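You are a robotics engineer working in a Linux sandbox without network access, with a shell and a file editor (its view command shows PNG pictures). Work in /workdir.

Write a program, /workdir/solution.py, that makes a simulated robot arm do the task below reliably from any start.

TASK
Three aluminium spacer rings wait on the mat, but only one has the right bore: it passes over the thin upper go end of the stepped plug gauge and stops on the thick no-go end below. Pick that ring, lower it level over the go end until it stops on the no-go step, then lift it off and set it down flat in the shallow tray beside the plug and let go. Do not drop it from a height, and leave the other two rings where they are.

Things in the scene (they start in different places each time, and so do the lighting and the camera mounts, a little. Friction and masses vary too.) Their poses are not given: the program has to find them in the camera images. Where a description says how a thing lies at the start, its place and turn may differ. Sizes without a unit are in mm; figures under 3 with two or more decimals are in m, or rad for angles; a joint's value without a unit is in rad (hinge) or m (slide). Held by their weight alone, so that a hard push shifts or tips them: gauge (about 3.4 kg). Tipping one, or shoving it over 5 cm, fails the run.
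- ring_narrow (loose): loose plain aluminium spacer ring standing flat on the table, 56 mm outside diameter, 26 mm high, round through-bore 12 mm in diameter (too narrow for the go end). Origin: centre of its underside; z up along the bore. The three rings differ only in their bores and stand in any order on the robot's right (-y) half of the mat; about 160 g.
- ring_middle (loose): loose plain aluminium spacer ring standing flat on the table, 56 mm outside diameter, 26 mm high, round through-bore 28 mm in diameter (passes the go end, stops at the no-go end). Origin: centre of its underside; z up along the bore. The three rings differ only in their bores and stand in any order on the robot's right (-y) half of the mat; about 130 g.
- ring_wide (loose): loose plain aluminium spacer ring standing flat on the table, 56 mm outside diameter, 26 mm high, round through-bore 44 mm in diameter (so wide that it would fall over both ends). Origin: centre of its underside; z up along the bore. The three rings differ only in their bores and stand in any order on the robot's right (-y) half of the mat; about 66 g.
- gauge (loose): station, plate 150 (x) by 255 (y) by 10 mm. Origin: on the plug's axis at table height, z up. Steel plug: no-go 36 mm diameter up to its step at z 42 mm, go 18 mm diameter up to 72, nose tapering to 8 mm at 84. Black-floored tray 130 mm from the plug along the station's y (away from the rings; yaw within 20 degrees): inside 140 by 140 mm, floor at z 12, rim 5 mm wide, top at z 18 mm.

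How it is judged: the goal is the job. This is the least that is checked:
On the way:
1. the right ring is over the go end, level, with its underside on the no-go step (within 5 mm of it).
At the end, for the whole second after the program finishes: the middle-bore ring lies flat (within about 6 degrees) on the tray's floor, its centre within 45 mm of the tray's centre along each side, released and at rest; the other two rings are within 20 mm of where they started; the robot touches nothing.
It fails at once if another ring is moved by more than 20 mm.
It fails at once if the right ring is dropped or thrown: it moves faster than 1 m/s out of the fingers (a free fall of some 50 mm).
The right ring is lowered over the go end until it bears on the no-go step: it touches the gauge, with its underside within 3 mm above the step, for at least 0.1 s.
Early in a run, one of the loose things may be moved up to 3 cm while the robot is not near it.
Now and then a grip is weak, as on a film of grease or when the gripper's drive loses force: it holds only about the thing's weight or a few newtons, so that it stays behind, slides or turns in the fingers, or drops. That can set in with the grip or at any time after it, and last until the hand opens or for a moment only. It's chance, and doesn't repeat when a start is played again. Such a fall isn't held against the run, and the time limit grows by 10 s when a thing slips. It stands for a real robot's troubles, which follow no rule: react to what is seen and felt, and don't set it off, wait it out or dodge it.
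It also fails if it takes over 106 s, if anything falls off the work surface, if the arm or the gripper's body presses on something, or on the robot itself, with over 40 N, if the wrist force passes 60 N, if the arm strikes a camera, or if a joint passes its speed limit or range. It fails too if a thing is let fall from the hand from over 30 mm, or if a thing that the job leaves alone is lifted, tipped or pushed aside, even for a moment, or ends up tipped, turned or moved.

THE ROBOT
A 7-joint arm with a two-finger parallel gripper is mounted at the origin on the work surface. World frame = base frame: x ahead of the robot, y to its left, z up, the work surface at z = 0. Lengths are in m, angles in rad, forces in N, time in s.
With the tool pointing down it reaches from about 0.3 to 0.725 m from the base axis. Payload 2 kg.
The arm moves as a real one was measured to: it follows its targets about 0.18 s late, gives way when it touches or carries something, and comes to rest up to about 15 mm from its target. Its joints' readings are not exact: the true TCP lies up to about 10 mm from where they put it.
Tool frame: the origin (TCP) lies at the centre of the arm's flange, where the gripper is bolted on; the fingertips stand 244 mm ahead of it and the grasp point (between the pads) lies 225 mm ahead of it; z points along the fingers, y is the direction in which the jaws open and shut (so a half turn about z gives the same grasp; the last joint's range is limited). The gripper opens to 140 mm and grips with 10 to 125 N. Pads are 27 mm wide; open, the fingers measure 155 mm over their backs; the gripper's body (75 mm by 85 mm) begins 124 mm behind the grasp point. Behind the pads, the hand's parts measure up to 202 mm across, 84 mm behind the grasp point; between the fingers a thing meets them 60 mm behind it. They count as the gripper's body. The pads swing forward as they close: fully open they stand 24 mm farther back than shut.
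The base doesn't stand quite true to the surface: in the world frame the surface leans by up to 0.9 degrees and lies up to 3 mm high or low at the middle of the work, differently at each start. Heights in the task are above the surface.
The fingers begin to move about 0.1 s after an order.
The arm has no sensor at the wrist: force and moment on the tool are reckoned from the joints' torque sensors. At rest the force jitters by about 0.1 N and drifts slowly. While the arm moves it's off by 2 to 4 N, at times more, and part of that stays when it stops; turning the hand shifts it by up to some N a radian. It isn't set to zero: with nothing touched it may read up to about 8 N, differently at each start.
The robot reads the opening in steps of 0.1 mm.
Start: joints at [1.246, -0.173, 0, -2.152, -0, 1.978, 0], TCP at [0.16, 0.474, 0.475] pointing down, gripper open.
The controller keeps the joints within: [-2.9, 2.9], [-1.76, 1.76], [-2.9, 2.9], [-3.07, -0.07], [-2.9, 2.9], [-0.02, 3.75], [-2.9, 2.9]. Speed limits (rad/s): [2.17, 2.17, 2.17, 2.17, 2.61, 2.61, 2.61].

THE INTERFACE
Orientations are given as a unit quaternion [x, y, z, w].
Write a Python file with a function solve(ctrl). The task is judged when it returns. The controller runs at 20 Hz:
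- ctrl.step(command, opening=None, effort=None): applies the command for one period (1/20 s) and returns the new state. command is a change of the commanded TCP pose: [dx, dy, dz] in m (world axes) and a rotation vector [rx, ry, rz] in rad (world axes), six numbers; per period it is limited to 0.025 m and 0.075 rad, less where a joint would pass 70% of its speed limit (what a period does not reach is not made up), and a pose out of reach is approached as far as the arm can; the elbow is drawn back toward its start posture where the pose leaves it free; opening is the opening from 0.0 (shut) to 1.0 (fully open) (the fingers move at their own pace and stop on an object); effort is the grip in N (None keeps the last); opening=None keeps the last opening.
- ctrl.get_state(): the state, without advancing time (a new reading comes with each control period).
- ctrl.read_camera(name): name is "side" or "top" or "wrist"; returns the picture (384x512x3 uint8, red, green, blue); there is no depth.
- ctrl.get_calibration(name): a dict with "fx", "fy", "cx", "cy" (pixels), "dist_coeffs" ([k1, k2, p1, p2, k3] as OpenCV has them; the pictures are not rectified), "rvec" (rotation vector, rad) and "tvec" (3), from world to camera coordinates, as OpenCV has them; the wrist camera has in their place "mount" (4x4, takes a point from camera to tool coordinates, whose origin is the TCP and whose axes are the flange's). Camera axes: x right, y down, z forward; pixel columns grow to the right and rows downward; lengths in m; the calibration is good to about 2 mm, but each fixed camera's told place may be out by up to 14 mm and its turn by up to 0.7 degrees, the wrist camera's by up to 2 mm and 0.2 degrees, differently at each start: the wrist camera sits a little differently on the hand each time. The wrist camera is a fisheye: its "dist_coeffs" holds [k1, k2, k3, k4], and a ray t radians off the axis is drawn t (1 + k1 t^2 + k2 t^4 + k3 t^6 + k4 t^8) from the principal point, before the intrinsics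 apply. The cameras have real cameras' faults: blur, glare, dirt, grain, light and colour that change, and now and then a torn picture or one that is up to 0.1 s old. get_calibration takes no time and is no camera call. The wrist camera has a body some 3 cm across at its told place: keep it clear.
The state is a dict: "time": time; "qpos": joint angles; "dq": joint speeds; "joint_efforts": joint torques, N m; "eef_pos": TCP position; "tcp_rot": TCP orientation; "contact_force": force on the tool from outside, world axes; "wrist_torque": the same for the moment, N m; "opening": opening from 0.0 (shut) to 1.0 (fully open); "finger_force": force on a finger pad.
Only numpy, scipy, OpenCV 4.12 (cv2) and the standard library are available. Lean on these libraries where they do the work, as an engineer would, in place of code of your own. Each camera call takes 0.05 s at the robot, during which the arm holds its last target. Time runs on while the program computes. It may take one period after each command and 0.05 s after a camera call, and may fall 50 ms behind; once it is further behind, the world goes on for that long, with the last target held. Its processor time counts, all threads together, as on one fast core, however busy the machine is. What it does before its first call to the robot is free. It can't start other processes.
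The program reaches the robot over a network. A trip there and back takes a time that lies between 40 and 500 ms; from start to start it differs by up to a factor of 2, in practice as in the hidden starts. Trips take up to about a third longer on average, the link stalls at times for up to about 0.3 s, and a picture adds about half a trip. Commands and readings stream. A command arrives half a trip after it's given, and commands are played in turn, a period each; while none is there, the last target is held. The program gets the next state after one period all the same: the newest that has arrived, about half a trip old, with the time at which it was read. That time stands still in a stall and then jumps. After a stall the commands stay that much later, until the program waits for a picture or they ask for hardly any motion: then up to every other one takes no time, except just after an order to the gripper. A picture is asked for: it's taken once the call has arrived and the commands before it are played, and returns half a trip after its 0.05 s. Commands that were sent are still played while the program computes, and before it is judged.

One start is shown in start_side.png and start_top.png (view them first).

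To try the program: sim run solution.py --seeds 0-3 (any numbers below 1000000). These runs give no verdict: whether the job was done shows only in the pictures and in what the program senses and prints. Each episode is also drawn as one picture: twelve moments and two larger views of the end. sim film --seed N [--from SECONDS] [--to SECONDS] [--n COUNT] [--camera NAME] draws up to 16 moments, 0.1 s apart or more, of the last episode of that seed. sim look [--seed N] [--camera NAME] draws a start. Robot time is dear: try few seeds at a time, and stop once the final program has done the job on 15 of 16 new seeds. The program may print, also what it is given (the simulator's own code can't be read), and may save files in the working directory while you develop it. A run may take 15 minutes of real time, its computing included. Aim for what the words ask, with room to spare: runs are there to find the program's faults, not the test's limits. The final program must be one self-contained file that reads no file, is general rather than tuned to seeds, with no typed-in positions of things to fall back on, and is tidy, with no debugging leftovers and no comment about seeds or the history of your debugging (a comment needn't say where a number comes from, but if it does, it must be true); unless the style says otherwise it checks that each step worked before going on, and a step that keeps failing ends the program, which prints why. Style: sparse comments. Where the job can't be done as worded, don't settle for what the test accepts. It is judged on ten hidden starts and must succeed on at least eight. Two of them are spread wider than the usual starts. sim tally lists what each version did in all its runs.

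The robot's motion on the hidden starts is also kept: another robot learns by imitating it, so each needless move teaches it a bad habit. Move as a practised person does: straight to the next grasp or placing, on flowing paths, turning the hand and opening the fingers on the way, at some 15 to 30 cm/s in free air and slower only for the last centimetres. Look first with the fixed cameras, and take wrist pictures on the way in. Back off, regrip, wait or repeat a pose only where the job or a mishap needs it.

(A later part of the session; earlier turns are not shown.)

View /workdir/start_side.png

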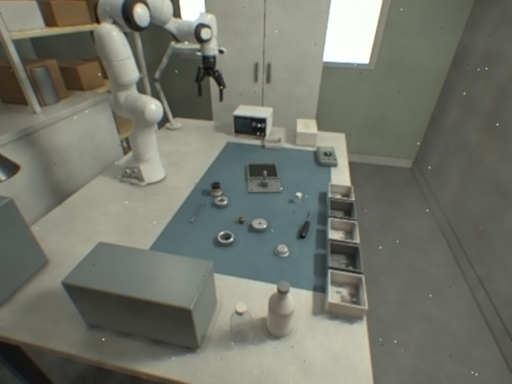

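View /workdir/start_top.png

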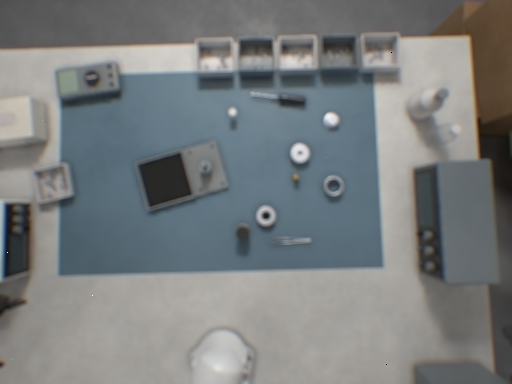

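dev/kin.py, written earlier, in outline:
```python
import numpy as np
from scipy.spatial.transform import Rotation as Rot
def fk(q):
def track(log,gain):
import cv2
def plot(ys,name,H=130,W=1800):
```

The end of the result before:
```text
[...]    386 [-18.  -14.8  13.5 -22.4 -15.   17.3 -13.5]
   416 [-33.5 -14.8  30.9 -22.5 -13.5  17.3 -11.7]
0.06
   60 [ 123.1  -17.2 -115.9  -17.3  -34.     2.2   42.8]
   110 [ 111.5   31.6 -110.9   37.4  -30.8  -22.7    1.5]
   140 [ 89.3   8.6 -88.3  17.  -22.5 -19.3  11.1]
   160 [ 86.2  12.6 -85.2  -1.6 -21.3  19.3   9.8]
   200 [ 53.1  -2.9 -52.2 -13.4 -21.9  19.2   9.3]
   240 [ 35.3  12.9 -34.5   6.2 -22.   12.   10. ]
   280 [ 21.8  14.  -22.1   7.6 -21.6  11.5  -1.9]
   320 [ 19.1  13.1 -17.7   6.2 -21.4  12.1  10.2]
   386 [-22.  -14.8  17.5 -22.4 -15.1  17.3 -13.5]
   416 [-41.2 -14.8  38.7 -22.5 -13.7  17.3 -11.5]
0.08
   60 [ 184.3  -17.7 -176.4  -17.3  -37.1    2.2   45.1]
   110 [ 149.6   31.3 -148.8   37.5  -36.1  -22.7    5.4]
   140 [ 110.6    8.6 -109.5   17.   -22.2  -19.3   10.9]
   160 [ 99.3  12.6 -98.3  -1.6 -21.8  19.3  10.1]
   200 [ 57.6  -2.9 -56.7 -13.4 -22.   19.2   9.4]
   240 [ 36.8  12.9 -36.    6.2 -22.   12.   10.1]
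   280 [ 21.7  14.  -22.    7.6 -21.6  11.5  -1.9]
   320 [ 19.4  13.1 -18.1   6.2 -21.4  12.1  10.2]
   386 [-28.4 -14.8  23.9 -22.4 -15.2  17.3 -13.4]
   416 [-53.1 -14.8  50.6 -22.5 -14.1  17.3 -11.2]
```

```bash
cd /workdir; python3 - <<'E'
import sys; sys.path.insert(0,'dev')
from kin import *
import pickle,cv2
d=pickle.load(open(f'data/m0.pkl','rb')); log=d['log']
q=np.array([s['qpos'] for _,_,s in log]); qt=track3(log,.0333)
a,b=100,340
plot([[qt[a-5:b-5,j],q[a:b,j]] for j in range(7)],'/tmp/a.png',H=190)
E
```

View /tmp/a.png

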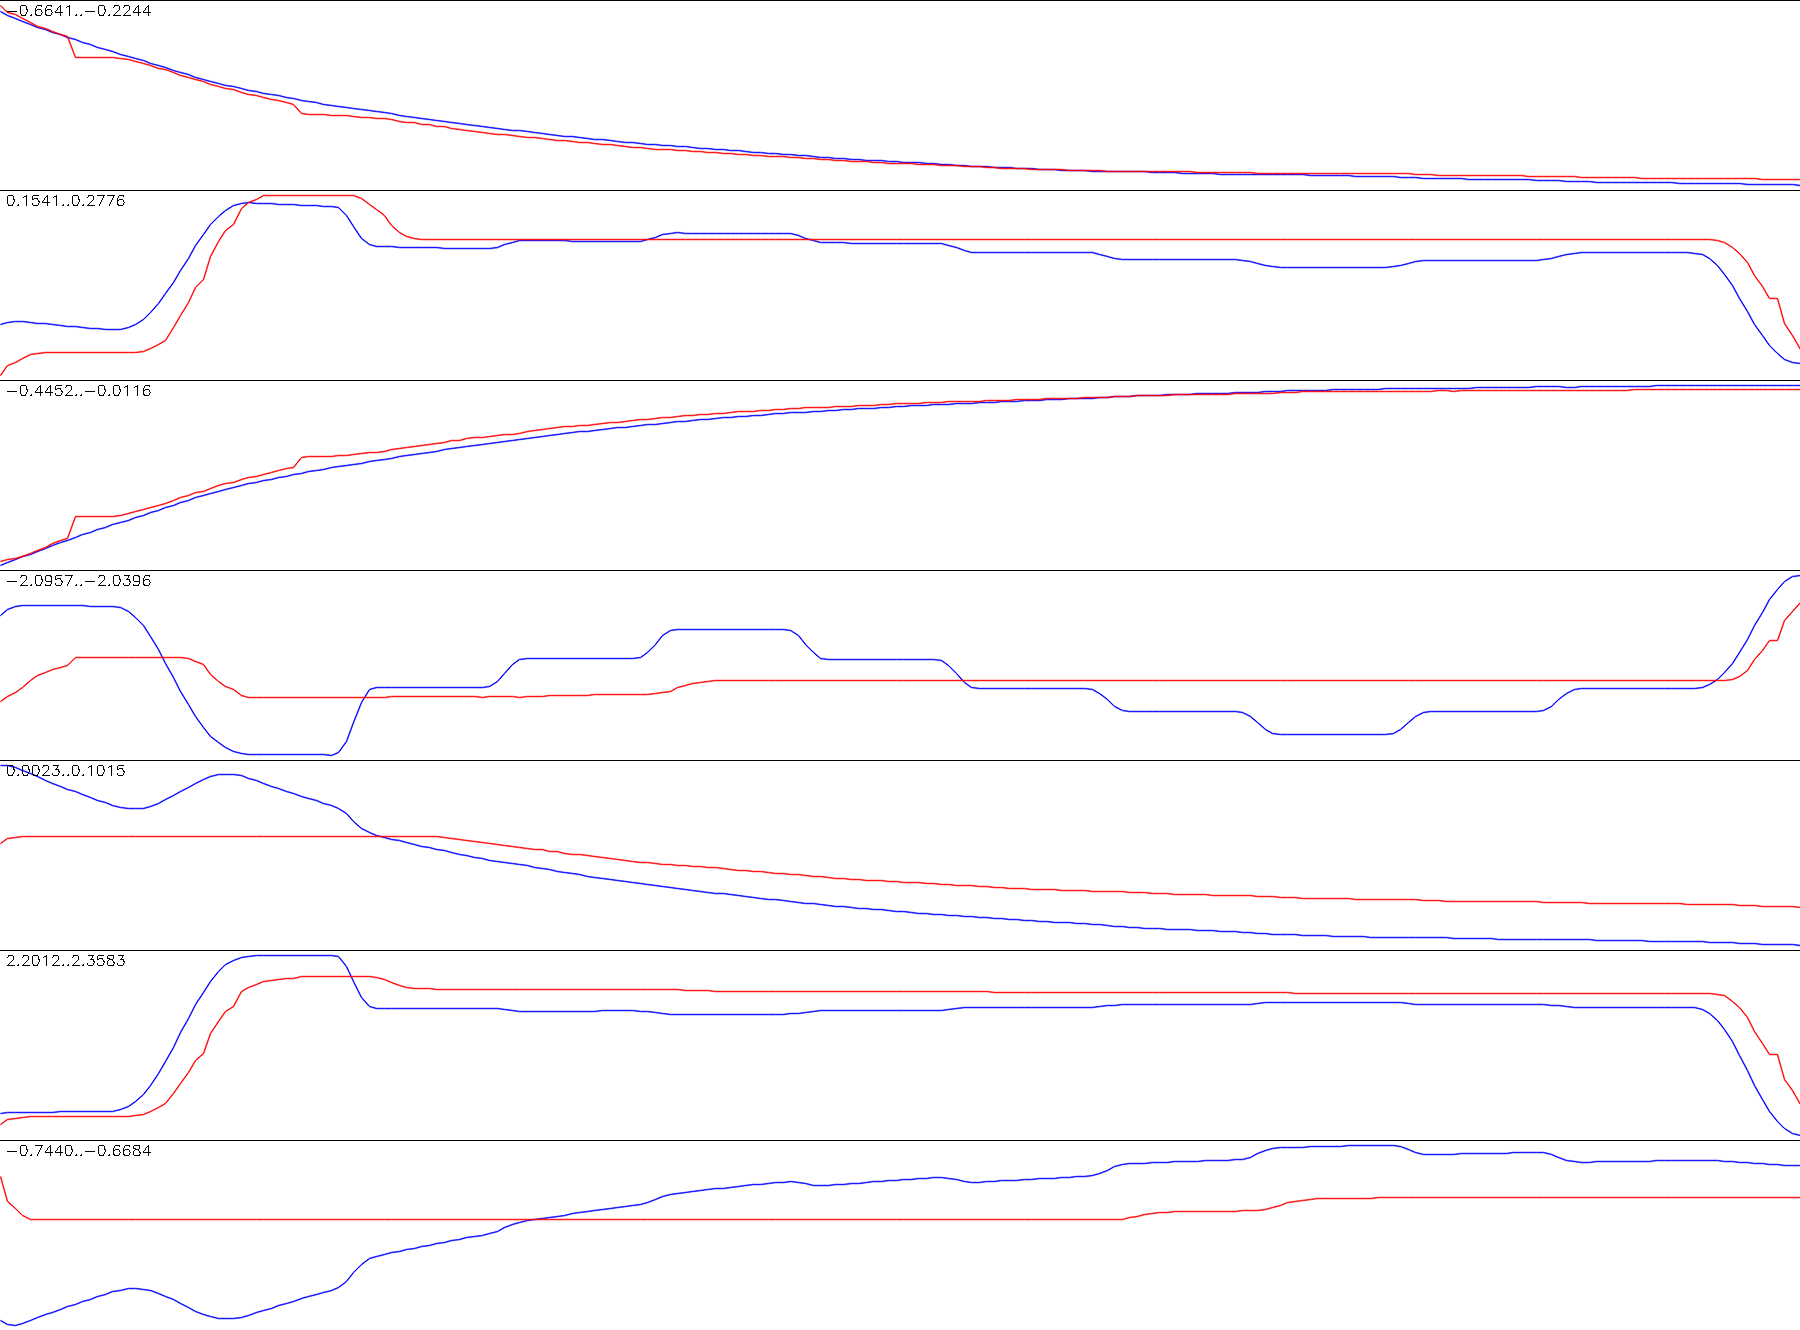

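```bash
cd /workdir; python3 - <<'E'
import sys; sys.path.insert(0,'dev')
from kin import *
import pickle,cv2
Kq=np.diag([40,30,50,25,35,25,10.]);Kx=np.diag([750,750,750,15,15,15.])
Dq=np.diag([4,6,5,5,3,2,1.]);Dx=np.diag([37,37,37,2,2,2.])
ys=[]
d=pickle.load(open(f'data/m0.pkl','rb')); log=d['log']
q=np.array([s['qpos'] for _,_,s in log]); dq=np.array([s['dq'] for _,_,s in log]); qt=track3(log,.0333)
a,b=100,420
tau=[]
for i in range(a,b):
    J=fk(q[i])[1]; tau.append((J.T@Kx@J+Kq)@(qt[i-5]-q[i])-(J.T@Dx@J+Dq)@dq[i])
tau=np.clip(np.array(tau),-3,3)
plot([[tau[:,j],np.clip(dq[a:b,j]*20,-1,1)] for j in range(7)],'/tmp/a.png',H=190)
E
```

View /tmp/a.png

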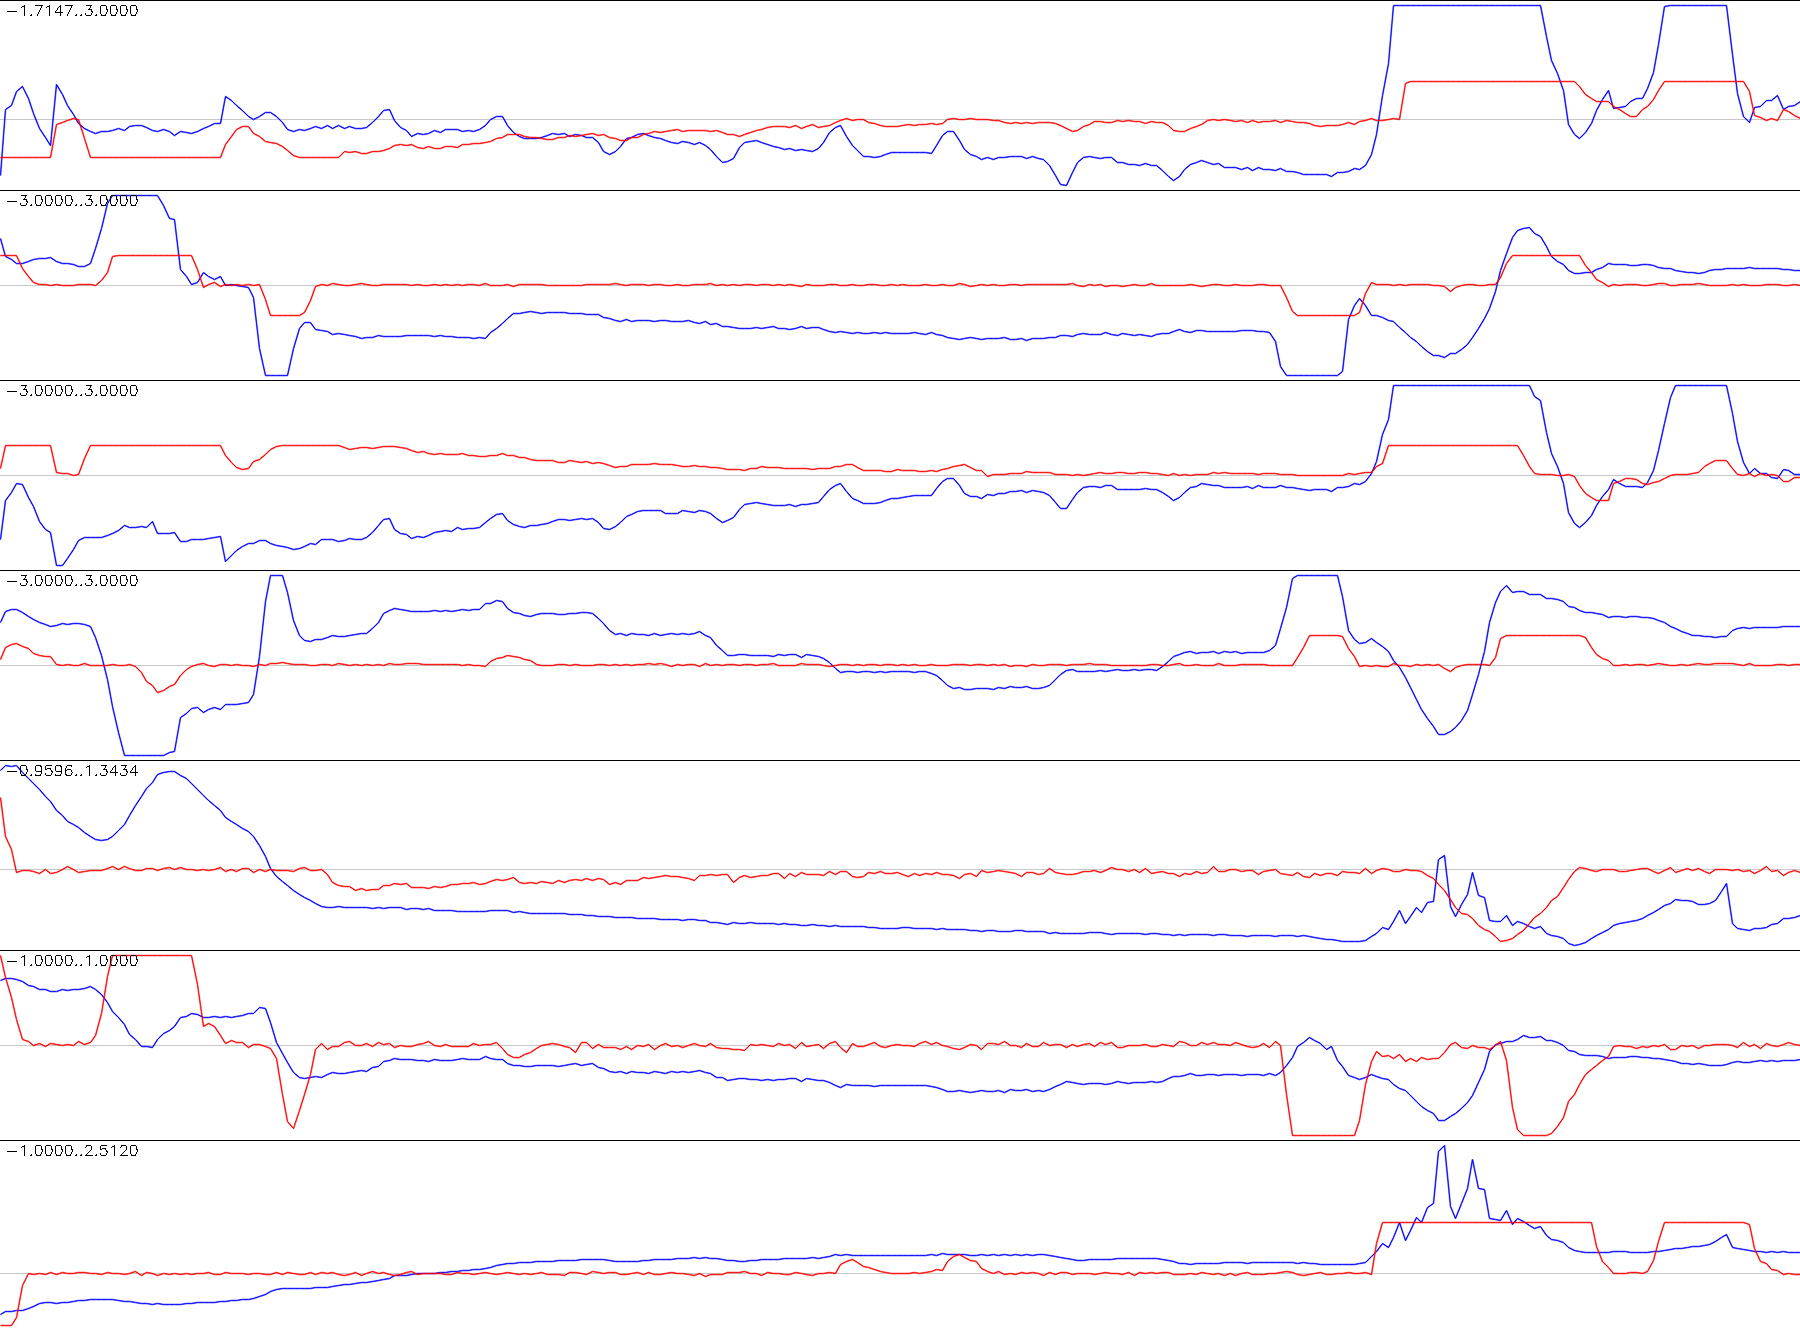

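```bash
cd /workdir; cat > dev/vis.py <<'E'
import itertools
import cv2
import numpy as np
from scipy.optimize import least_squares
from scipy.spatial.transform import Rotation

RING_R, RING_H, BORE_R = 0.028, 0.026, 0.014
OTHER_BORES = (0.006, 0.022)
PLATE_Z, FLOOR_Z, RIM_Z, STEP_Z, NOSE_Z = 0.010, 0.012, 0.018, 0.042, 0.084
TRAY_Y, TRAY_HALF = 0.130, 0.070
STROKE = 0.140

def turn(yaw, pitch=0.0, roll=0.0):
    return Rotation.from_euler("ZYX", [yaw, pitch, roll])

class View:
    def __init__(self, image, calib, state=None):
        self.image = image
        self.K = np.array([[calib["fx"], 0, calib["cx"]], [0, calib["fy"], calib["cy"]], [0, 0, 1]])
        self.dist = np.asarray(calib["dist_coeffs"], float)
        self.fisheye = "mount" in calib
        self.free = np.ones(image.shape[:2], np.uint8)
        if self.fisheye:
            self.hand = Rotation.from_quat(state["tcp_rot"])
            self.flange = np.asarray(state["eef_pos"])
            mount = np.asarray(calib["mount"])
            self.R = (self.hand.as_matrix() @ mount[:3, :3]).T
            self.eye = self.flange + self.hand.apply(mount[:3, 3])
            self.mask_hand(state["opening"] * STROKE / 2)
        else:
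            self.R = Rotation.from_rotvec(calib["rvec"]).as_matrix()
            self.eye = -self.R.T @ np.asarray(calib["tvec"])

    def project(self, points):
        local = ((points - self.eye) @ self.R.T).reshape(-1, 1, 3)
        lens = cv2.fisheye if self.fisheye else cv2
        return lens.projectPoints(local, np.zeros(3), np.zeros(3), self.K, self.dist)[0].reshape(-1, 2)

    def mask(self, points):
        cv2.fillConvexPoly(self.free, cv2.convexHull(np.round(self.project(points)).astype(np.int32)), 0)

    def mask_hand(self, gap):
        def section(x, y0, y1, z):
            return list(itertools.product((-x, x), (y0, y1), (z,)))
        parts = [section(0.042, -0.07, 0.07, 0.03) + section(0.042, -0.07, 0.07, 0.105)]
        for s in (-1, 1):
            parts.append(section(0.016, s * (gap - 0.002), s * (gap + 0.010), 0.245)
                         + section(0.016, s * (gap - 0.002), s * (gap + 0.012), 0.17))
            parts.append(section(0.018, s * (gap - 0.002), s * (gap + 0.034), 0.185)
                         + section(0.023, s * 0.006, s * 0.095, 0.09))
        for part in parts:
            self.mask(self.flange + self.hand.apply(part))

    def plan(self, centre, z, half, res):
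        n = np.round(np.broadcast_to(half, 2) / res).astype(int)
        corner = np.asarray(centre[:2]) - n * res
        f = (self.eye[2] - z) / res
        row, col = (self.eye[:2] - corner) / res
        down = np.array([[0, 1, 0], [1, 0, 0], [0, 0, -1]]) @ self.R.T
        lens = cv2.fisheye if self.fisheye else cv2
        maps = lens.initUndistortRectifyMap(self.K, self.dist, down, np.array([[f, 0, col], [0, f, row], [0, 0, 1]]),
                                            (2 * n[1] + 1, 2 * n[0] + 1), cv2.CV_32FC1)
        return (cv2.remap(self.image, *maps, cv2.INTER_LINEAR, borderMode=cv2.BORDER_REPLICATE).astype(np.float32),
                cv2.remap(self.free, *maps, cv2.INTER_NEAREST), corner)

def circle(r, z, n, sign=1):
    a = np.linspace(0, 2 * np.pi, n, endpoint=False)
    out = np.c_[np.cos(a), np.sin(a), np.zeros(n)]
    return r * out + [0, 0, z], sign * out

def line(a, b, z, normal, n):
    u = np.linspace(0.06, 0.94, n)[:, None]
    return np.c_[np.array(a) + u * np.subtract(b, a), np.full(n, z)], np.tile([*normal, 0.0], (n, 1))

def outline(*edges):
    return tuple(np.vstack(x) for x in zip(*edges))

h=TRAY_HALF; y0,y1=TRAY_Y-h,TRAY_Y+h
GE=[line((-h,y0),(h,y0),RIM_Z,(0,1),24),line((-h,y1),(h,y1),RIM_Z,(0,-1),24),line((-h,y0),(-h,y1),RIM_Z,(1,0),24),line((h,y0),(h,y1),RIM_Z,(-1,0),24),
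    line((-.075,-.05),(.075,-.05),PLATE_Z,(0,-1),24),line((-.075,-.05),(-.075,.055),PLATE_Z,(-1,0),18),line((.075,-.05),(.075,.055),PLATE_Z,(1,0),18),
    line((-.075,.205),(.075,.205),RIM_Z,(0,1),24),line((-.075,.055),(-.075,.205),RIM_Z,(-1,0),24),line((.075,.055),(.075,.205),RIM_Z,(1,0),24),
    ]
GAUGE_EDGES=outline(*GE)
RING_EDGES=outline(circle(RING_R,0,48),circle(BORE_R,0,32,-1))

def fit_outline(view, edges, pos, rot, slack, reaches, dbg=None):
    """slack: sigma of (x,y,z, rx,ry,rz, bloom)"""
    points, normals = edges
    tangents = np.cross([0, 0, 1], normals)
    red = cv2.GaussianBlur(view.image[..., 0].astype(np.float32), (0, 0), 0.7)
    slack=np.asarray(slack)
    def place(x, p):
        return pos + x[:3] + (Rotation.from_rotvec(x[3:6]) * rot).apply(p)
    x = np.zeros(7)
    for reach in reaches:
        uv = view.project(place(x, points))
        along = view.project(place(x, points + 1e-3 * tangents)) - uv
        along /= np.linalg.norm(along, axis=1)[:, None]
        out = along[:, ::-1] * [1, -1]
        out *= np.sign(np.sum(out * (view.project(place(x, points + 1e-3 * normals)) - uv), 1))[:, None]
        steps = np.arange(-reach - 0.5, reach + 0.6, 0.25)
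        grid = (uv[:, None] + steps[:, None] * out[:, None]).astype(np.float32)
        profile = sum(cv2.remap(red, grid + k * along[:, None].astype(np.float32), None, cv2.INTER_CUBIC) for k in (-1, 0, 1)) / 3
        fall = profile[:, :-4] - profile[:, 4:]
        best = fall.argmax(1)
        seen = cv2.remap(view.free, grid, None, cv2.INTER_NEAREST).all(1)
        ok = seen & (fall.max(1) > 2.0) & (best > 0) & (best < fall.shape[1] - 1)
        found = uv + steps[best + 2, None] * out
        def misses(x):
            return np.sum((view.project(place(x, points[ok])) - found[ok]) * out[ok], 1) + x[6]
        if ok.sum()<12: return None
        def cost(x):
            m=misses(x); s=max(0.4,reach/5)
            return np.r_[np.sign(m)*np.sqrt(np.log1p((m/s)**2)), x/slack]
        x = least_squares(cost, x, x_scale=slack, max_nfev=8, ftol=1e-3).x
    m=misses(x)
    if dbg is not None:
        r=np.full(len(points),np.nan); r[ok]=m; dbg.update(res=r,found=found[ok],uv=view.project(place(x,points)),x=x,seen=seen)
    return pos + x[:3], Rotation.from_rotvec(x[3:6]) * rot, np.sum(abs(m) < 0.8) / seen.sum()

def slopes(plan, free):
    red = cv2.GaussianBlur(plan[..., 0], (0, 0), 1.0)
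    g = np.dstack(np.gradient(red))
    size = np.linalg.norm(g, axis=2, keepdims=True)
    return g / (size + 2 * np.median(size) + 0.5) * free[..., None]

def stencil(edges, yaw, res, n):
    points, normals = (turn(yaw).apply(e)[:, :2] for e in edges)
    t = np.zeros((2 * n + 1, 2 * n + 1, 2), np.float32)
    np.add.at(t, tuple(np.round(points / res).astype(int).T + n), -normals / len(points))
    return t

def search(view, edges, centre, z, half, res, yaws=(0,)):
    n = int(np.linalg.norm(edges[0][:, :2], axis=1).max() / res) + 2
    plan, free, corner = view.plan(centre, z, np.add(half, n * res), res)
    g = slopes(plan, free).astype(np.float32)
    return np.array([cv2.matchTemplate(g, stencil(edges, yaw, res, n), cv2.TM_CCORR) for yaw in yaws]), corner + n * res
E
cat > dev/t1.py <<'E'
import sys; sys.path.insert(0,'dev')
from vis import *
import pickle,time
np.set_printoptions(precision=2,suppress=True,linewidth=200)
tiles=[]
for k in(0,1):
    d=pickle.load(open(f'data/m{k}.pkl','rb'))
    for tag,n,im,s,i in d['pics']:
        if n!='wrist': continue
        v=View(im,d['cal']['wrist'],s); out=cv2.resize(np.where(v.free[...,None]>0,im,im//2+np.uint8([100,0,0]))[...,::-1],None,fx=2,fy=2,interpolation=cv2.INTER_CUBIC)
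        t=time.time(); dbg={}
        if 'ring' in tag:
            S,c=search(v,RING_EDGES,d['ring'],RING_H,.06,.0015); _,a,b=np.unravel_index(S.argmax(),S.shape); p=np.r_[c+np.array([a,b])*.0015,RING_H]
            r=fit_outline(v,RING_EDGES,p,turn(0),[.01,.01,.008,.02,.02,.001,.5],(4,2),dbg); sp=[48]
        else:
            yaws=d['gy']+np.radians([-4,0,4])
            S,c=search(v,GAUGE_EDGES,d['plug'],.015,.06,.003,yaws); j,a,b=np.unravel_index(S.argmax(),S.shape); p=np.r_[c+np.array([a,b])*.003,0]
            r=fit_outline(v,GAUGE_EDGES,p,turn(yaws[j]),[.01,.01,.008,.015,.015,.05,.5],(6,3,1.5),dbg); sp=np.cumsum([len(e[0]) for e in GE])[:-1]
        print(k,tag,'%.2f'%S.max(),p*1e3,r[0]*1e3,r[1].as_euler('xyz',degrees=True),'q %.2f'%r[2],'bloom %.2f'%dbg['x'][6],'t %.3f'%(time.time()-t),np.array([np.nanmedian(x) if np.isfinite(x).any() else 9 for x in np.split(dbg['res'],sp)]))
        for u in dbg['uv']: cv2.circle(out,tuple(np.round((u*2+.5)*16).astype(int)),16,(0,255,0),-1,shift=4)
        for u in dbg['found']: cv2.circle(out,tuple(np.round((u*2+.5)*16).astype(int)),10,(0,0,255),-1,shift=4)
        tiles.append(out[80:640,250:850])
cv2.imwrite('/tmp/a.png',np.vstack([np.hstack(tiles[i:i+3]) for i in(0,3,9)]))
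E
python3 dev/t1.py
```

View /tmp/a.png

```text
0 over gauge 0.34 [605.41  18.63   0.  ] [609.21  16.23   5.97] [ -0.13  -0.49 -19.4 ] q 1.00 bloom 0.01 t 0.079 [ 0.02  9.   -0.    9.    0.01  0.02  0.06  9.    0.02  9.  ]
0 ring 130 0.91 [ 456.5 -359.    26. ] [ 458.38 -358.76   26.83] [-0.46  0.3  -0.  ] q 1.00 bloom -0.13 t 0.025 [-0.08  0.09]
0 ring 70 0.66 [ 458. -356.   26.] [ 459.05 -356.83   29.2 ] [-0.41  0.31 -0.  ] q 1.00 bloom -0.33 t 0.025 [ 0.   -0.01]
0 plug a 0.50 [608.41  21.63   0.  ] [607.62  14.5    3.89] [  0.14  -0.41 -19.39] q 1.00 bloom 0.13 t 0.060 [-0.06  0.13 -0.13 -0.09  0.09 -0.1   0.12  0.12 -0.11  0.1 ]
0 plug b 0.32 [614.41  18.63   0.  ] [608.63  14.62   5.98] [  0.29  -0.31 -19.32] q 1.00 bloom 0.05 t 0.059 [ 0.05  0.08  0.05 -0.17  0.09  0.03  9.    0.03  0.05  0.02]
0 plug c 0.30 [614.41  18.63   0.  ] [609.61  16.48   5.96] [  0.2   -0.43 -19.28] q 1.00 bloom 0.02 t 0.056 [-0.   -0.01  0.02  9.    0.04  0.02  9.    0.05  0.02  9.  ]
1 over gauge 0.28 [540.83  63.36   0.  ] [542.26  60.41   3.31] [ -0.01  -0.08 -16.81] q 1.00 bloom 0.01 t 0.052 [ 0.01  9.    0.03  9.    0.01  0.01 -0.01  9.   -0.    9.  ]
1 ring 130 0.94 [482.5 -30.   26. ] [483.22 -30.07  25.89] [-0.12 -0.67  0.  ] q 1.00 bloom -0.41 t 0.024 [-0.06  0.07]
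1 ring 70 0.71 [481. -27.  26.] [483.23 -27.25  26.41] [-0.05 -0.44  0.  ] q 1.00 bloom -0.54 t 0.025 [ 0.01 -0.05]
1 plug a 0.52 [540.83  66.36   0.  ] [540.35  62.34   0.54] [ -0.57  -0.16 -16.7 ] q 0.99 bloom 0.13 t 0.062 [-0.13 -0.1  -0.12  0.27 -0.12 -0.11  0.12 -0.13 -0.11  0.12]
1 plug b 0.40 [540.83  66.36   0.  ] [541.36  62.34   3.43] [ -0.81  -0.56 -16.77] q 1.00 bloom -0.01 t 0.060 [-0.03  0.02  0.01 -0.01 -0.03 -0.02  0.24 -0.03 -0.03 -0.  ]
1 plug c 0.28 [546.83  66.36   0.  ] [541.65  63.19   1.89] [ -0.44   0.04 -16.49] q 1.00 bloom 0.13 t 0.055 [-0.07 -0.09 -0.11  9.   -0.07  0.13  9.    0.11 -0.12  9.  ]
```

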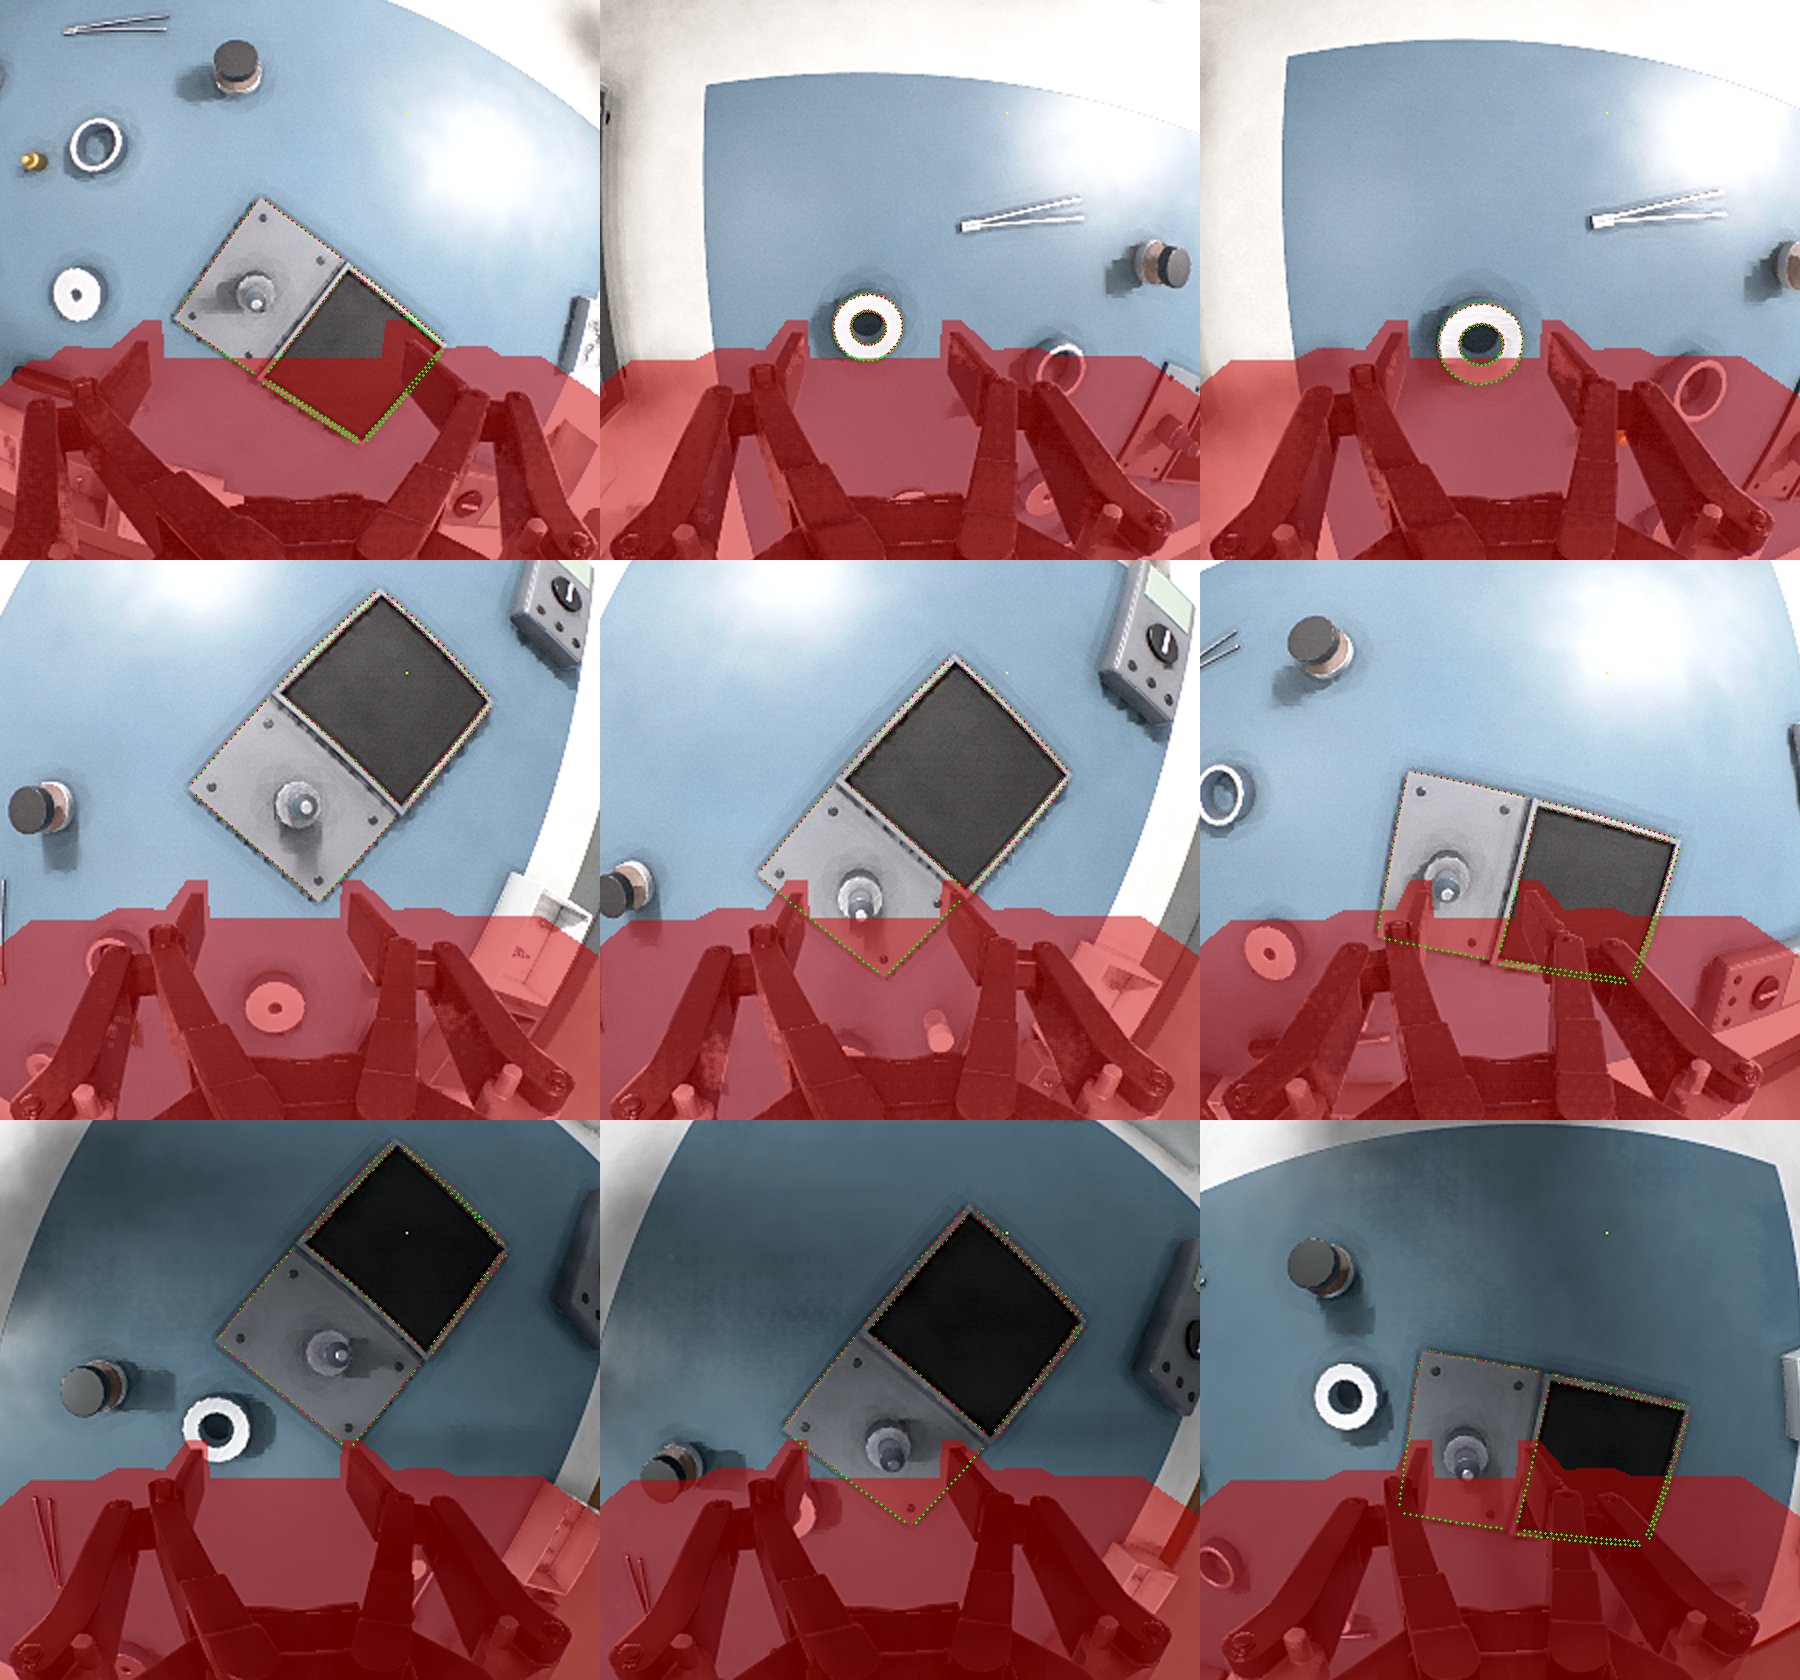

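```bash
cd /workdir; cat > dev/sur.py <<'E'
"""Offline surrogate of the arm, fitted to logged motion."""
import numpy as np
from kin import fk,Q0,DH,Rot
Kq=np.diag([40,30,50,25,35,25,10.]);Kx=np.diag([750,750,750,15,15,15.])
Dq=np.diag([4,6,5,5,3,2,1.]);Dx=np.diag([37,37,37,2,2,2.])
MS=[4.97,.65,3.23,3.59,1.23,1.67,2.0]; COM=[(0,0,-.05),(0,-.03,0),(.03,.04,-.07),(-.05,.10,.03),(-.01,.04,-.04),(.06,-.01,-.01),(0,0,.02)]
def mass(q):
    T=np.eye(4); ax=[];o=[];M=np.zeros((7,7))
    for k,((a,d,s),t) in enumerate(zip(DH,q)):
        ca,sa=(1,0) if s==0 else (0,s); c,n=np.cos(t),np.sin(t)
        T=T@np.array([[c,-n,0,a],[n*ca,c*ca,-sa,-sa*d],[n*sa,c*sa,ca,ca*d],[0,0,0,1]]); ax.append(T[:3,2]);o.append(T[:3,3])
        A=np.array(ax); Jv=np.cross(A,T[:3,3]+T[:3,:3]@COM[k]-np.array(o))
        M[:k+1,:k+1]+=MS[k]*Jv@Jv.T+(.015 if k<5 else .004)*A@A.T
    return M
P0=dict(f=np.array([.9,1.5,.9,1.8,.55,.4,.45]),arm=np.array([.5,.5,.5,.5,.15,.15,.15]),visc=np.array([1,1,1,1,.5,.5,.3]),lag=.04,ks=1.)
class Plant:
    def __init__(s,P=P0,q=Q0): s.P=P; s.q=q.copy(); s.qt=q.copy(); s.qf=q.copy(); s.v=np.zeros(7); T=fk(q)[0]; s.p=T[:3,3]; s.R=Rot.from_matrix(T[:3,:3]); s.fr=np.zeros(7)
    def command(s,p,R):
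        q=s.qt
        for it in range(2):
            T,J=fk(q); e=np.r_[p-T[:3,3],(R*Rot.from_matrix(T[:3,:3]).inv()).as_rotvec()]
            Jp=np.linalg.pinv(J); z=np.zeros(7); z[2]=-q[2]
            q=q+Jp@e+(.0333*(np.eye(7)-Jp@J)@z if it==0 else 0)
        s.qt=q; s.p=p; s.R=R
    def run(s,ext=None,n=5):
        P=s.P; dt=.05/n; J=fk(s.q)[1]; K=P['ks']*(J.T@Kx@J+Kq); D=J.T@Dx@J+Dq+np.diag(P['visc']); M=mass(s.q)+np.diag(P['arm'])
        A=np.linalg.inv(M+dt*D)*dt; dg=np.diag(A); f=P['f']
        for i in range(n):
            s.qf+=(s.qt-s.qf)*min(1,dt/P['lag'])
            tau=K@(s.qf-s.q)+(0 if ext is None else J[:3].T@ext)
            v=A@(M@s.v/dt+tau+s.fr)
            for it in range(4):
                for j in range(7):
                    nw=min(f[j],max(-f[j],s.fr[j]-v[j]/dg[j])); v=v+A[:,j]*(nw-s.fr[j]); s.fr[j]=nw
            s.v=v; s.q=s.q+dt*v
E
cat > dev/fit.py <<'E'
import sys; sys.path.insert(0,'dev')
from sur import *
from kin import plot
import pickle
from scipy.optimize import least_squares
from multiprocessing import Pool
def prep(k):
    d=pickle.load(open(f'data/m{k}.pkl','rb')); log=d['log'][:416]
    half=[.145,.2][k]
    # time at which each command is played
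    tp=[];t=log[0][2]['time']+2*half-.05; pics={}
    for p in d['pics']: pics[p[4]]=p[3]['time']
    for i in range(len(log)):
        if i in pics: t=pics[i]+2*half
        tp.append(t); t+=.05
    return log,np.array(tp)
DATA=[prep(0),prep(1)]
def simulate(P,k,shift):
    log,tp=DATA[k]; pl=Plant(P); T=[];Q=[];i=0;t=tp[0]
    while i<len(log):
        if t>=tp[i]-.025: pl.command(log[i][0],Rot.from_quat(log[i][1])); i+=1
        pl.run(); t+=.05; T.append(t);Q.append(pl.q)
    ts=np.array([s['time'] for _,_,s in log]); Q=np.array(Q)
    q=np.array([np.interp(ts+shift,T,Q[:,j]) for j in range(7)]).T
    tip=lambda q:(fk(q)[0]@[0,0,.24,1])[:3]
    a=np.array([tip(x) for x in q]); b=np.array([tip(s['qpos']) for _,_,s in log]); sp=np.linalg.norm(np.gradient(b,axis=0),axis=1)*20
    return a,b,sp,q,np.array([s['qpos'] for _,_,s in log])
def mk(x): return dict(f=np.exp(x[:7])*P0['f'],arm=P0['arm']*np.exp(x[7]),visc=P0['visc']*np.exp(x[8]),lag=.04,ks=1)
def res(x):
    r=[]
    for k in(0,1):
        a,b,sp,q,qm=simulate(mk(x),k,x[9+k]*.1); w=1/(1+np.convolve(sp,np.ones(7)/7,'same')/.03)[:,None]
        r+= [((a-b)*1e3*w).ravel(),((q-qm)[:,[1,3,4,5,6]]*200*w).ravel()]
    return np.r_[np.concatenate(r),x*2]
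if __name__=='__main__':
    pool=Pool(4)
    def jac(x):
        R=pool.map(res,[x]+[x+.05*e for e in np.eye(len(x))]); return (np.array(R[1:])-R[0]).T/.05
    o=least_squares(res,np.zeros(11),jac,loss='soft_l1',max_nfev=12,verbose=1); print(o.x,mk(o.x))
    ys=[]
    for k in(0,1):
        a,b,sp,q,qm=simulate(mk(o.x),k,o.x[9+k]*.1); c=np.array([p+[0,0,-.24] for p,_,_ in DATA[k][0]])
        ys+=[[np.clip(a-c,-.012,.012)[:,j],np.clip(b-c,-.012,.012)[:,j]] for j in range(3)]
    plot(ys,'/tmp/a.png',H=200)
E
export OMP_NUM_THREADS=1 OPENBLAS_NUM_THREADS=1; time python3 dev/fit.py
```

View /tmp/a.png

```text
The maximum number of function evaluations is exceeded.
Function evaluations 12, initial cost 4.0644e+03, final cost 1.6249e+03, first-order optimality 2.09e-01.
[-0.62228458  0.39352595 -3.74277812 -0.25671583  0.60806814  0.0723058
 -0.06689811 -2.97765526 -2.58130522 -0.22303591 -0.4023569 ] {'f': array([0.48304518, 2.22329661, 0.02131938, 1.39245842, 1.01028366,
       0.42999361, 0.42088072]), 'arm': array([0.02545603, 0.02545603, 0.02545603, 0.02545603, 0.00763681,
       0.00763681, 0.00763681]), 'visc': array([0.07567517, 0.07567517, 0.07567517, 0.07567517, 0.03783758,
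       0.03783758, 0.02270255]), 'lag': 0.04, 'ks': 1}

real	1m8.178s
user	3m6.903s
sys	0m0.791s
```

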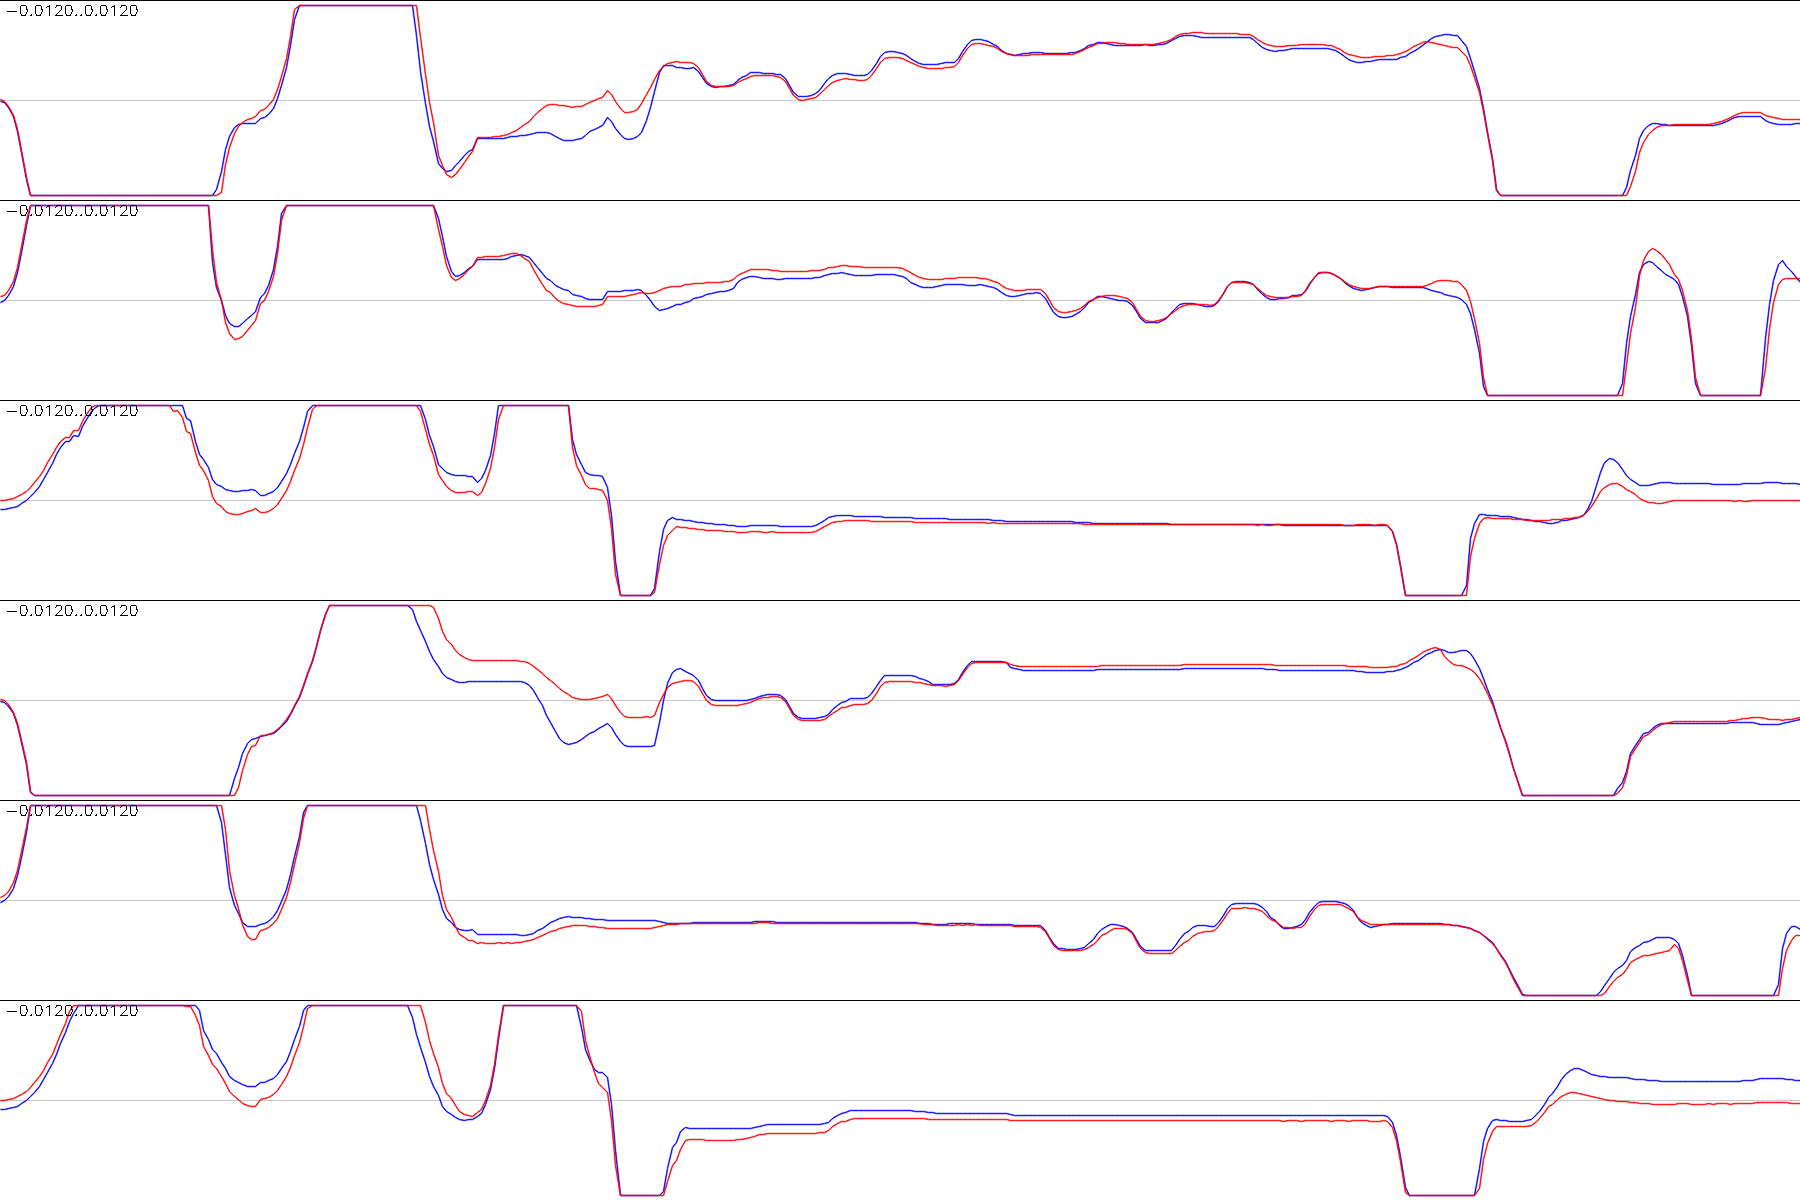

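```bash
cd /workdir; cat > dev/ctl.py <<'E'
import sys; sys.path.insert(0,'dev')
from sur import *
from multiprocessing import Pool
F=np.array([.5,2.0,.3,1.45,.9,.43,.42])
def down(y): return Rot.from_euler('z',y)*Rot.from_euler('x',np.pi)
def path(p0,wps,blend=9):
    P=[p0];T=[0]
    for p,v in wps: T.append(T[-1]+max(np.linalg.norm((p-P[-1])[:3])/v,abs(p[3]-P[-1][3])/1.0,.01)); P.append(p)
    P=np.array(P); t=np.arange(-blend+2,np.ceil(T[-1]/.05)+blend)*.05; w=np.hanning(blend+2)[1:-1]; w/=w.sum()
    return np.array([np.convolve(np.interp(t,T,P[:,j]),w,'valid') for j in range(4)]).T
def trial(a):
    seed,gain,ff,pre,kp=a; r=np.random.default_rng(seed)
    P=dict(f=F*r.uniform(.8,1.2,7),arm=P0['arm']*.1,visc=P0['visc']*.1,lag=.04,ks=1)
    pl=Plant(P); lat=int(r.integers(5,10)); hist=[]; S=dict(pose=np.array([.16,.474,.235,1.246]),trim=np.zeros(3),s=np.zeros(7),off=np.zeros(3),I=np.zeros(3)); des=[]
    tip=lambda q:(fk(q)[0]@[0,0,.24,1])[:3]
    rec=[]
    def step(p,fine=False):
        d=p-S['pose']; S['pose']=p; q=hist[-min(lat,len(hist))] if hist else Q0
        if ff:
            J=fk(q)[1]; Jp=np.linalg.pinv(J); z=np.zeros(7); z[2]=-q[2]
            dq=Jp@np.r_[d[:3],0,0,d[3]]+.033*(np.eye(7)-Jp@J)@z
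            S['s']=np.clip(S['s']+dq/ff,-1,1)
            dx=J@np.linalg.solve(J.T@Kx@J+Kq,F*S['s']); S['off']=dx[:3]+np.cross(dx[3:],[0,0,-.24]); S['dx']=dx
        des.append(p[:3]); pt=np.zeros(3)
        if fine:
            D=np.array(des[-16:]); m=tip(q); e=m-D[np.linalg.norm(D-m,axis=1).argmin()]; S['trim'][:2]-=gain*.05*e[:2]; pt[:2]=-kp*e[:2]
        dx=S.get('dx',np.zeros(6))
        pl.command(p[:3]+S['trim']+pt+[0,0,.24]+dx[:3],Rot.from_rotvec(dx[3:])*down(p[3])); pl.run(np.array([0,0,-1.5])); hist.append(pl.q); rec.append(tip(pl.q))
    def go(w,fine=False):
        for p in path(S['pose'],w): step(p,fine)
    def look():
        for i in range(3): step(S['pose'])
        for i in range(2): pl.run(np.array([0,0,-1.5]))
        m=tip(pl.q); S['trim']+=S['pose'][:3]-m; S['pose']=np.r_[m,S['pose'][3]]; des.clear()
        for i in range(lat): pl.run(np.array([0,0,-1.5])); hist.append(pl.q)
    yaw=r.uniform(-1.8,.3); ring=np.array([r.uniform(.42,.68),r.uniform(-.36,-.04)]); plug=np.array([r.uniform(.4,.63),r.uniform(0,.25)])
    A=lambda xy,z:np.r_[xy,z,yaw]
    h=ring+r.normal(0,.009,2)
    go([(A(h,.10+pre),.28),(A(h,.10),.12)]); look(); n=len(rec)
    go([(A(ring,.08),.12),(A(ring,.035),.12),(A(ring,.006),.06)],True)
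    for i in range(6): step(S['pose'],True)
    R=np.array(rec[n:]); eg=np.linalg.norm(R[R[:,2]<.03,:2]-ring,axis=1).max(); ez=R[-1,2]-.006
    for i in range(6): step(S['pose'])
    S['trim']*=0 if False else 1
    h=plug+r.normal(0,.003,2)
    go([(A(ring,.10),.2),(A(.8*ring+.2*h,.115+pre),.25),(A(h,.115+pre),.25),(A(h,.115),.12)]); look(); n=len(rec)
    go([(A(plug,.105),.06),(A(plug,.034),.06)],True)
    R=np.array(rec[n:]); e=np.linalg.norm(R[:,:2]-plug,axis=1); ei=e[(R[:,2]<.078)&(R[:,2]>.042)].max()
    for i in range(6): step(S['pose'])
    n=len(rec); go([(A(plug,.12),.12)],True); R=np.array(rec[n:]); e=np.linalg.norm(R[:,:2]-plug,axis=1); eo=e[(R[:,2]<.075)].max()
    return eg,ez,ei,eo
if __name__=='__main__':
    pool=Pool(4); np.set_printoptions(precision=1,suppress=True)
    for c in[(0,0,.03,0),(1,0,.03,0),(1.8,0,.03,0),(1.5,0,.03,.4),(1,0,.01,0),(1,0,.06,0),(0,.005,.03,0),(1,.005,.03,0),(1,.002,.03,0),(1,.01,.03,0),(1,.005,.01,0)]:
        R=np.array(pool.map(trial,[(s,*c) for s in range(40)]))*1e3
        print(c,'mean',R.mean(0),'max',abs(R).max(0))
E
export OMP_NUM_THREADS=1 OPENBLAS_NUM_THREADS=1; time python3 dev/ctl.py
```

```text
(0, 0, 0.03, 0) mean [3.4 1.6 2.4 9.2] max [ 5.9  2.5  4.6 12.6]
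(1, 0, 0.03, 0) mean [2.8 1.9 2.  8.6] max [ 4.3  3.1  3.8 10.6]
(1.8, 0, 0.03, 0) mean [3.  2.  1.9 8. ] max [ 5.   3.7  3.5 10.2]
(1.5, 0, 0.03, 0.4) mean [2.8 1.7 1.5 7.7] max [5.2 2.4 3.3 9.8]
(1, 0, 0.01, 0) mean [3.6 2.3 3.7 8.5] max [ 8.3  4.3  7.1 10.4]
(1, 0, 0.06, 0) mean [2.5 1.5 1.5 8.5] max [ 5.7  3.8  2.9 10.6]
(0, 0.005, 0.03, 0) mean [1.8 2.1 2.  3.2] max [3.1 3.5 4.9 6.1]
(1, 0.005, 0.03, 0) mean [1.8 2.1 1.5 3.5] max [3.  3.4 3.7 5.7]
(1, 0.002, 0.03, 0) mean [1.8 0.6 1.4 3.8] max [2.9 3.1 3.1 6. ]
(1, 0.01, 0.03, 0) mean [2.1 2.4 1.6 2.1] max [3.2 4.5 3.6 4.2]
(1, 0.005, 0.01, 0) mean [5.4 0.6 2.  3.7] max [8.8 1.8 6.  6. ]

real	0m58.255s
user	3m24.932s
sys	0m0.267s
```

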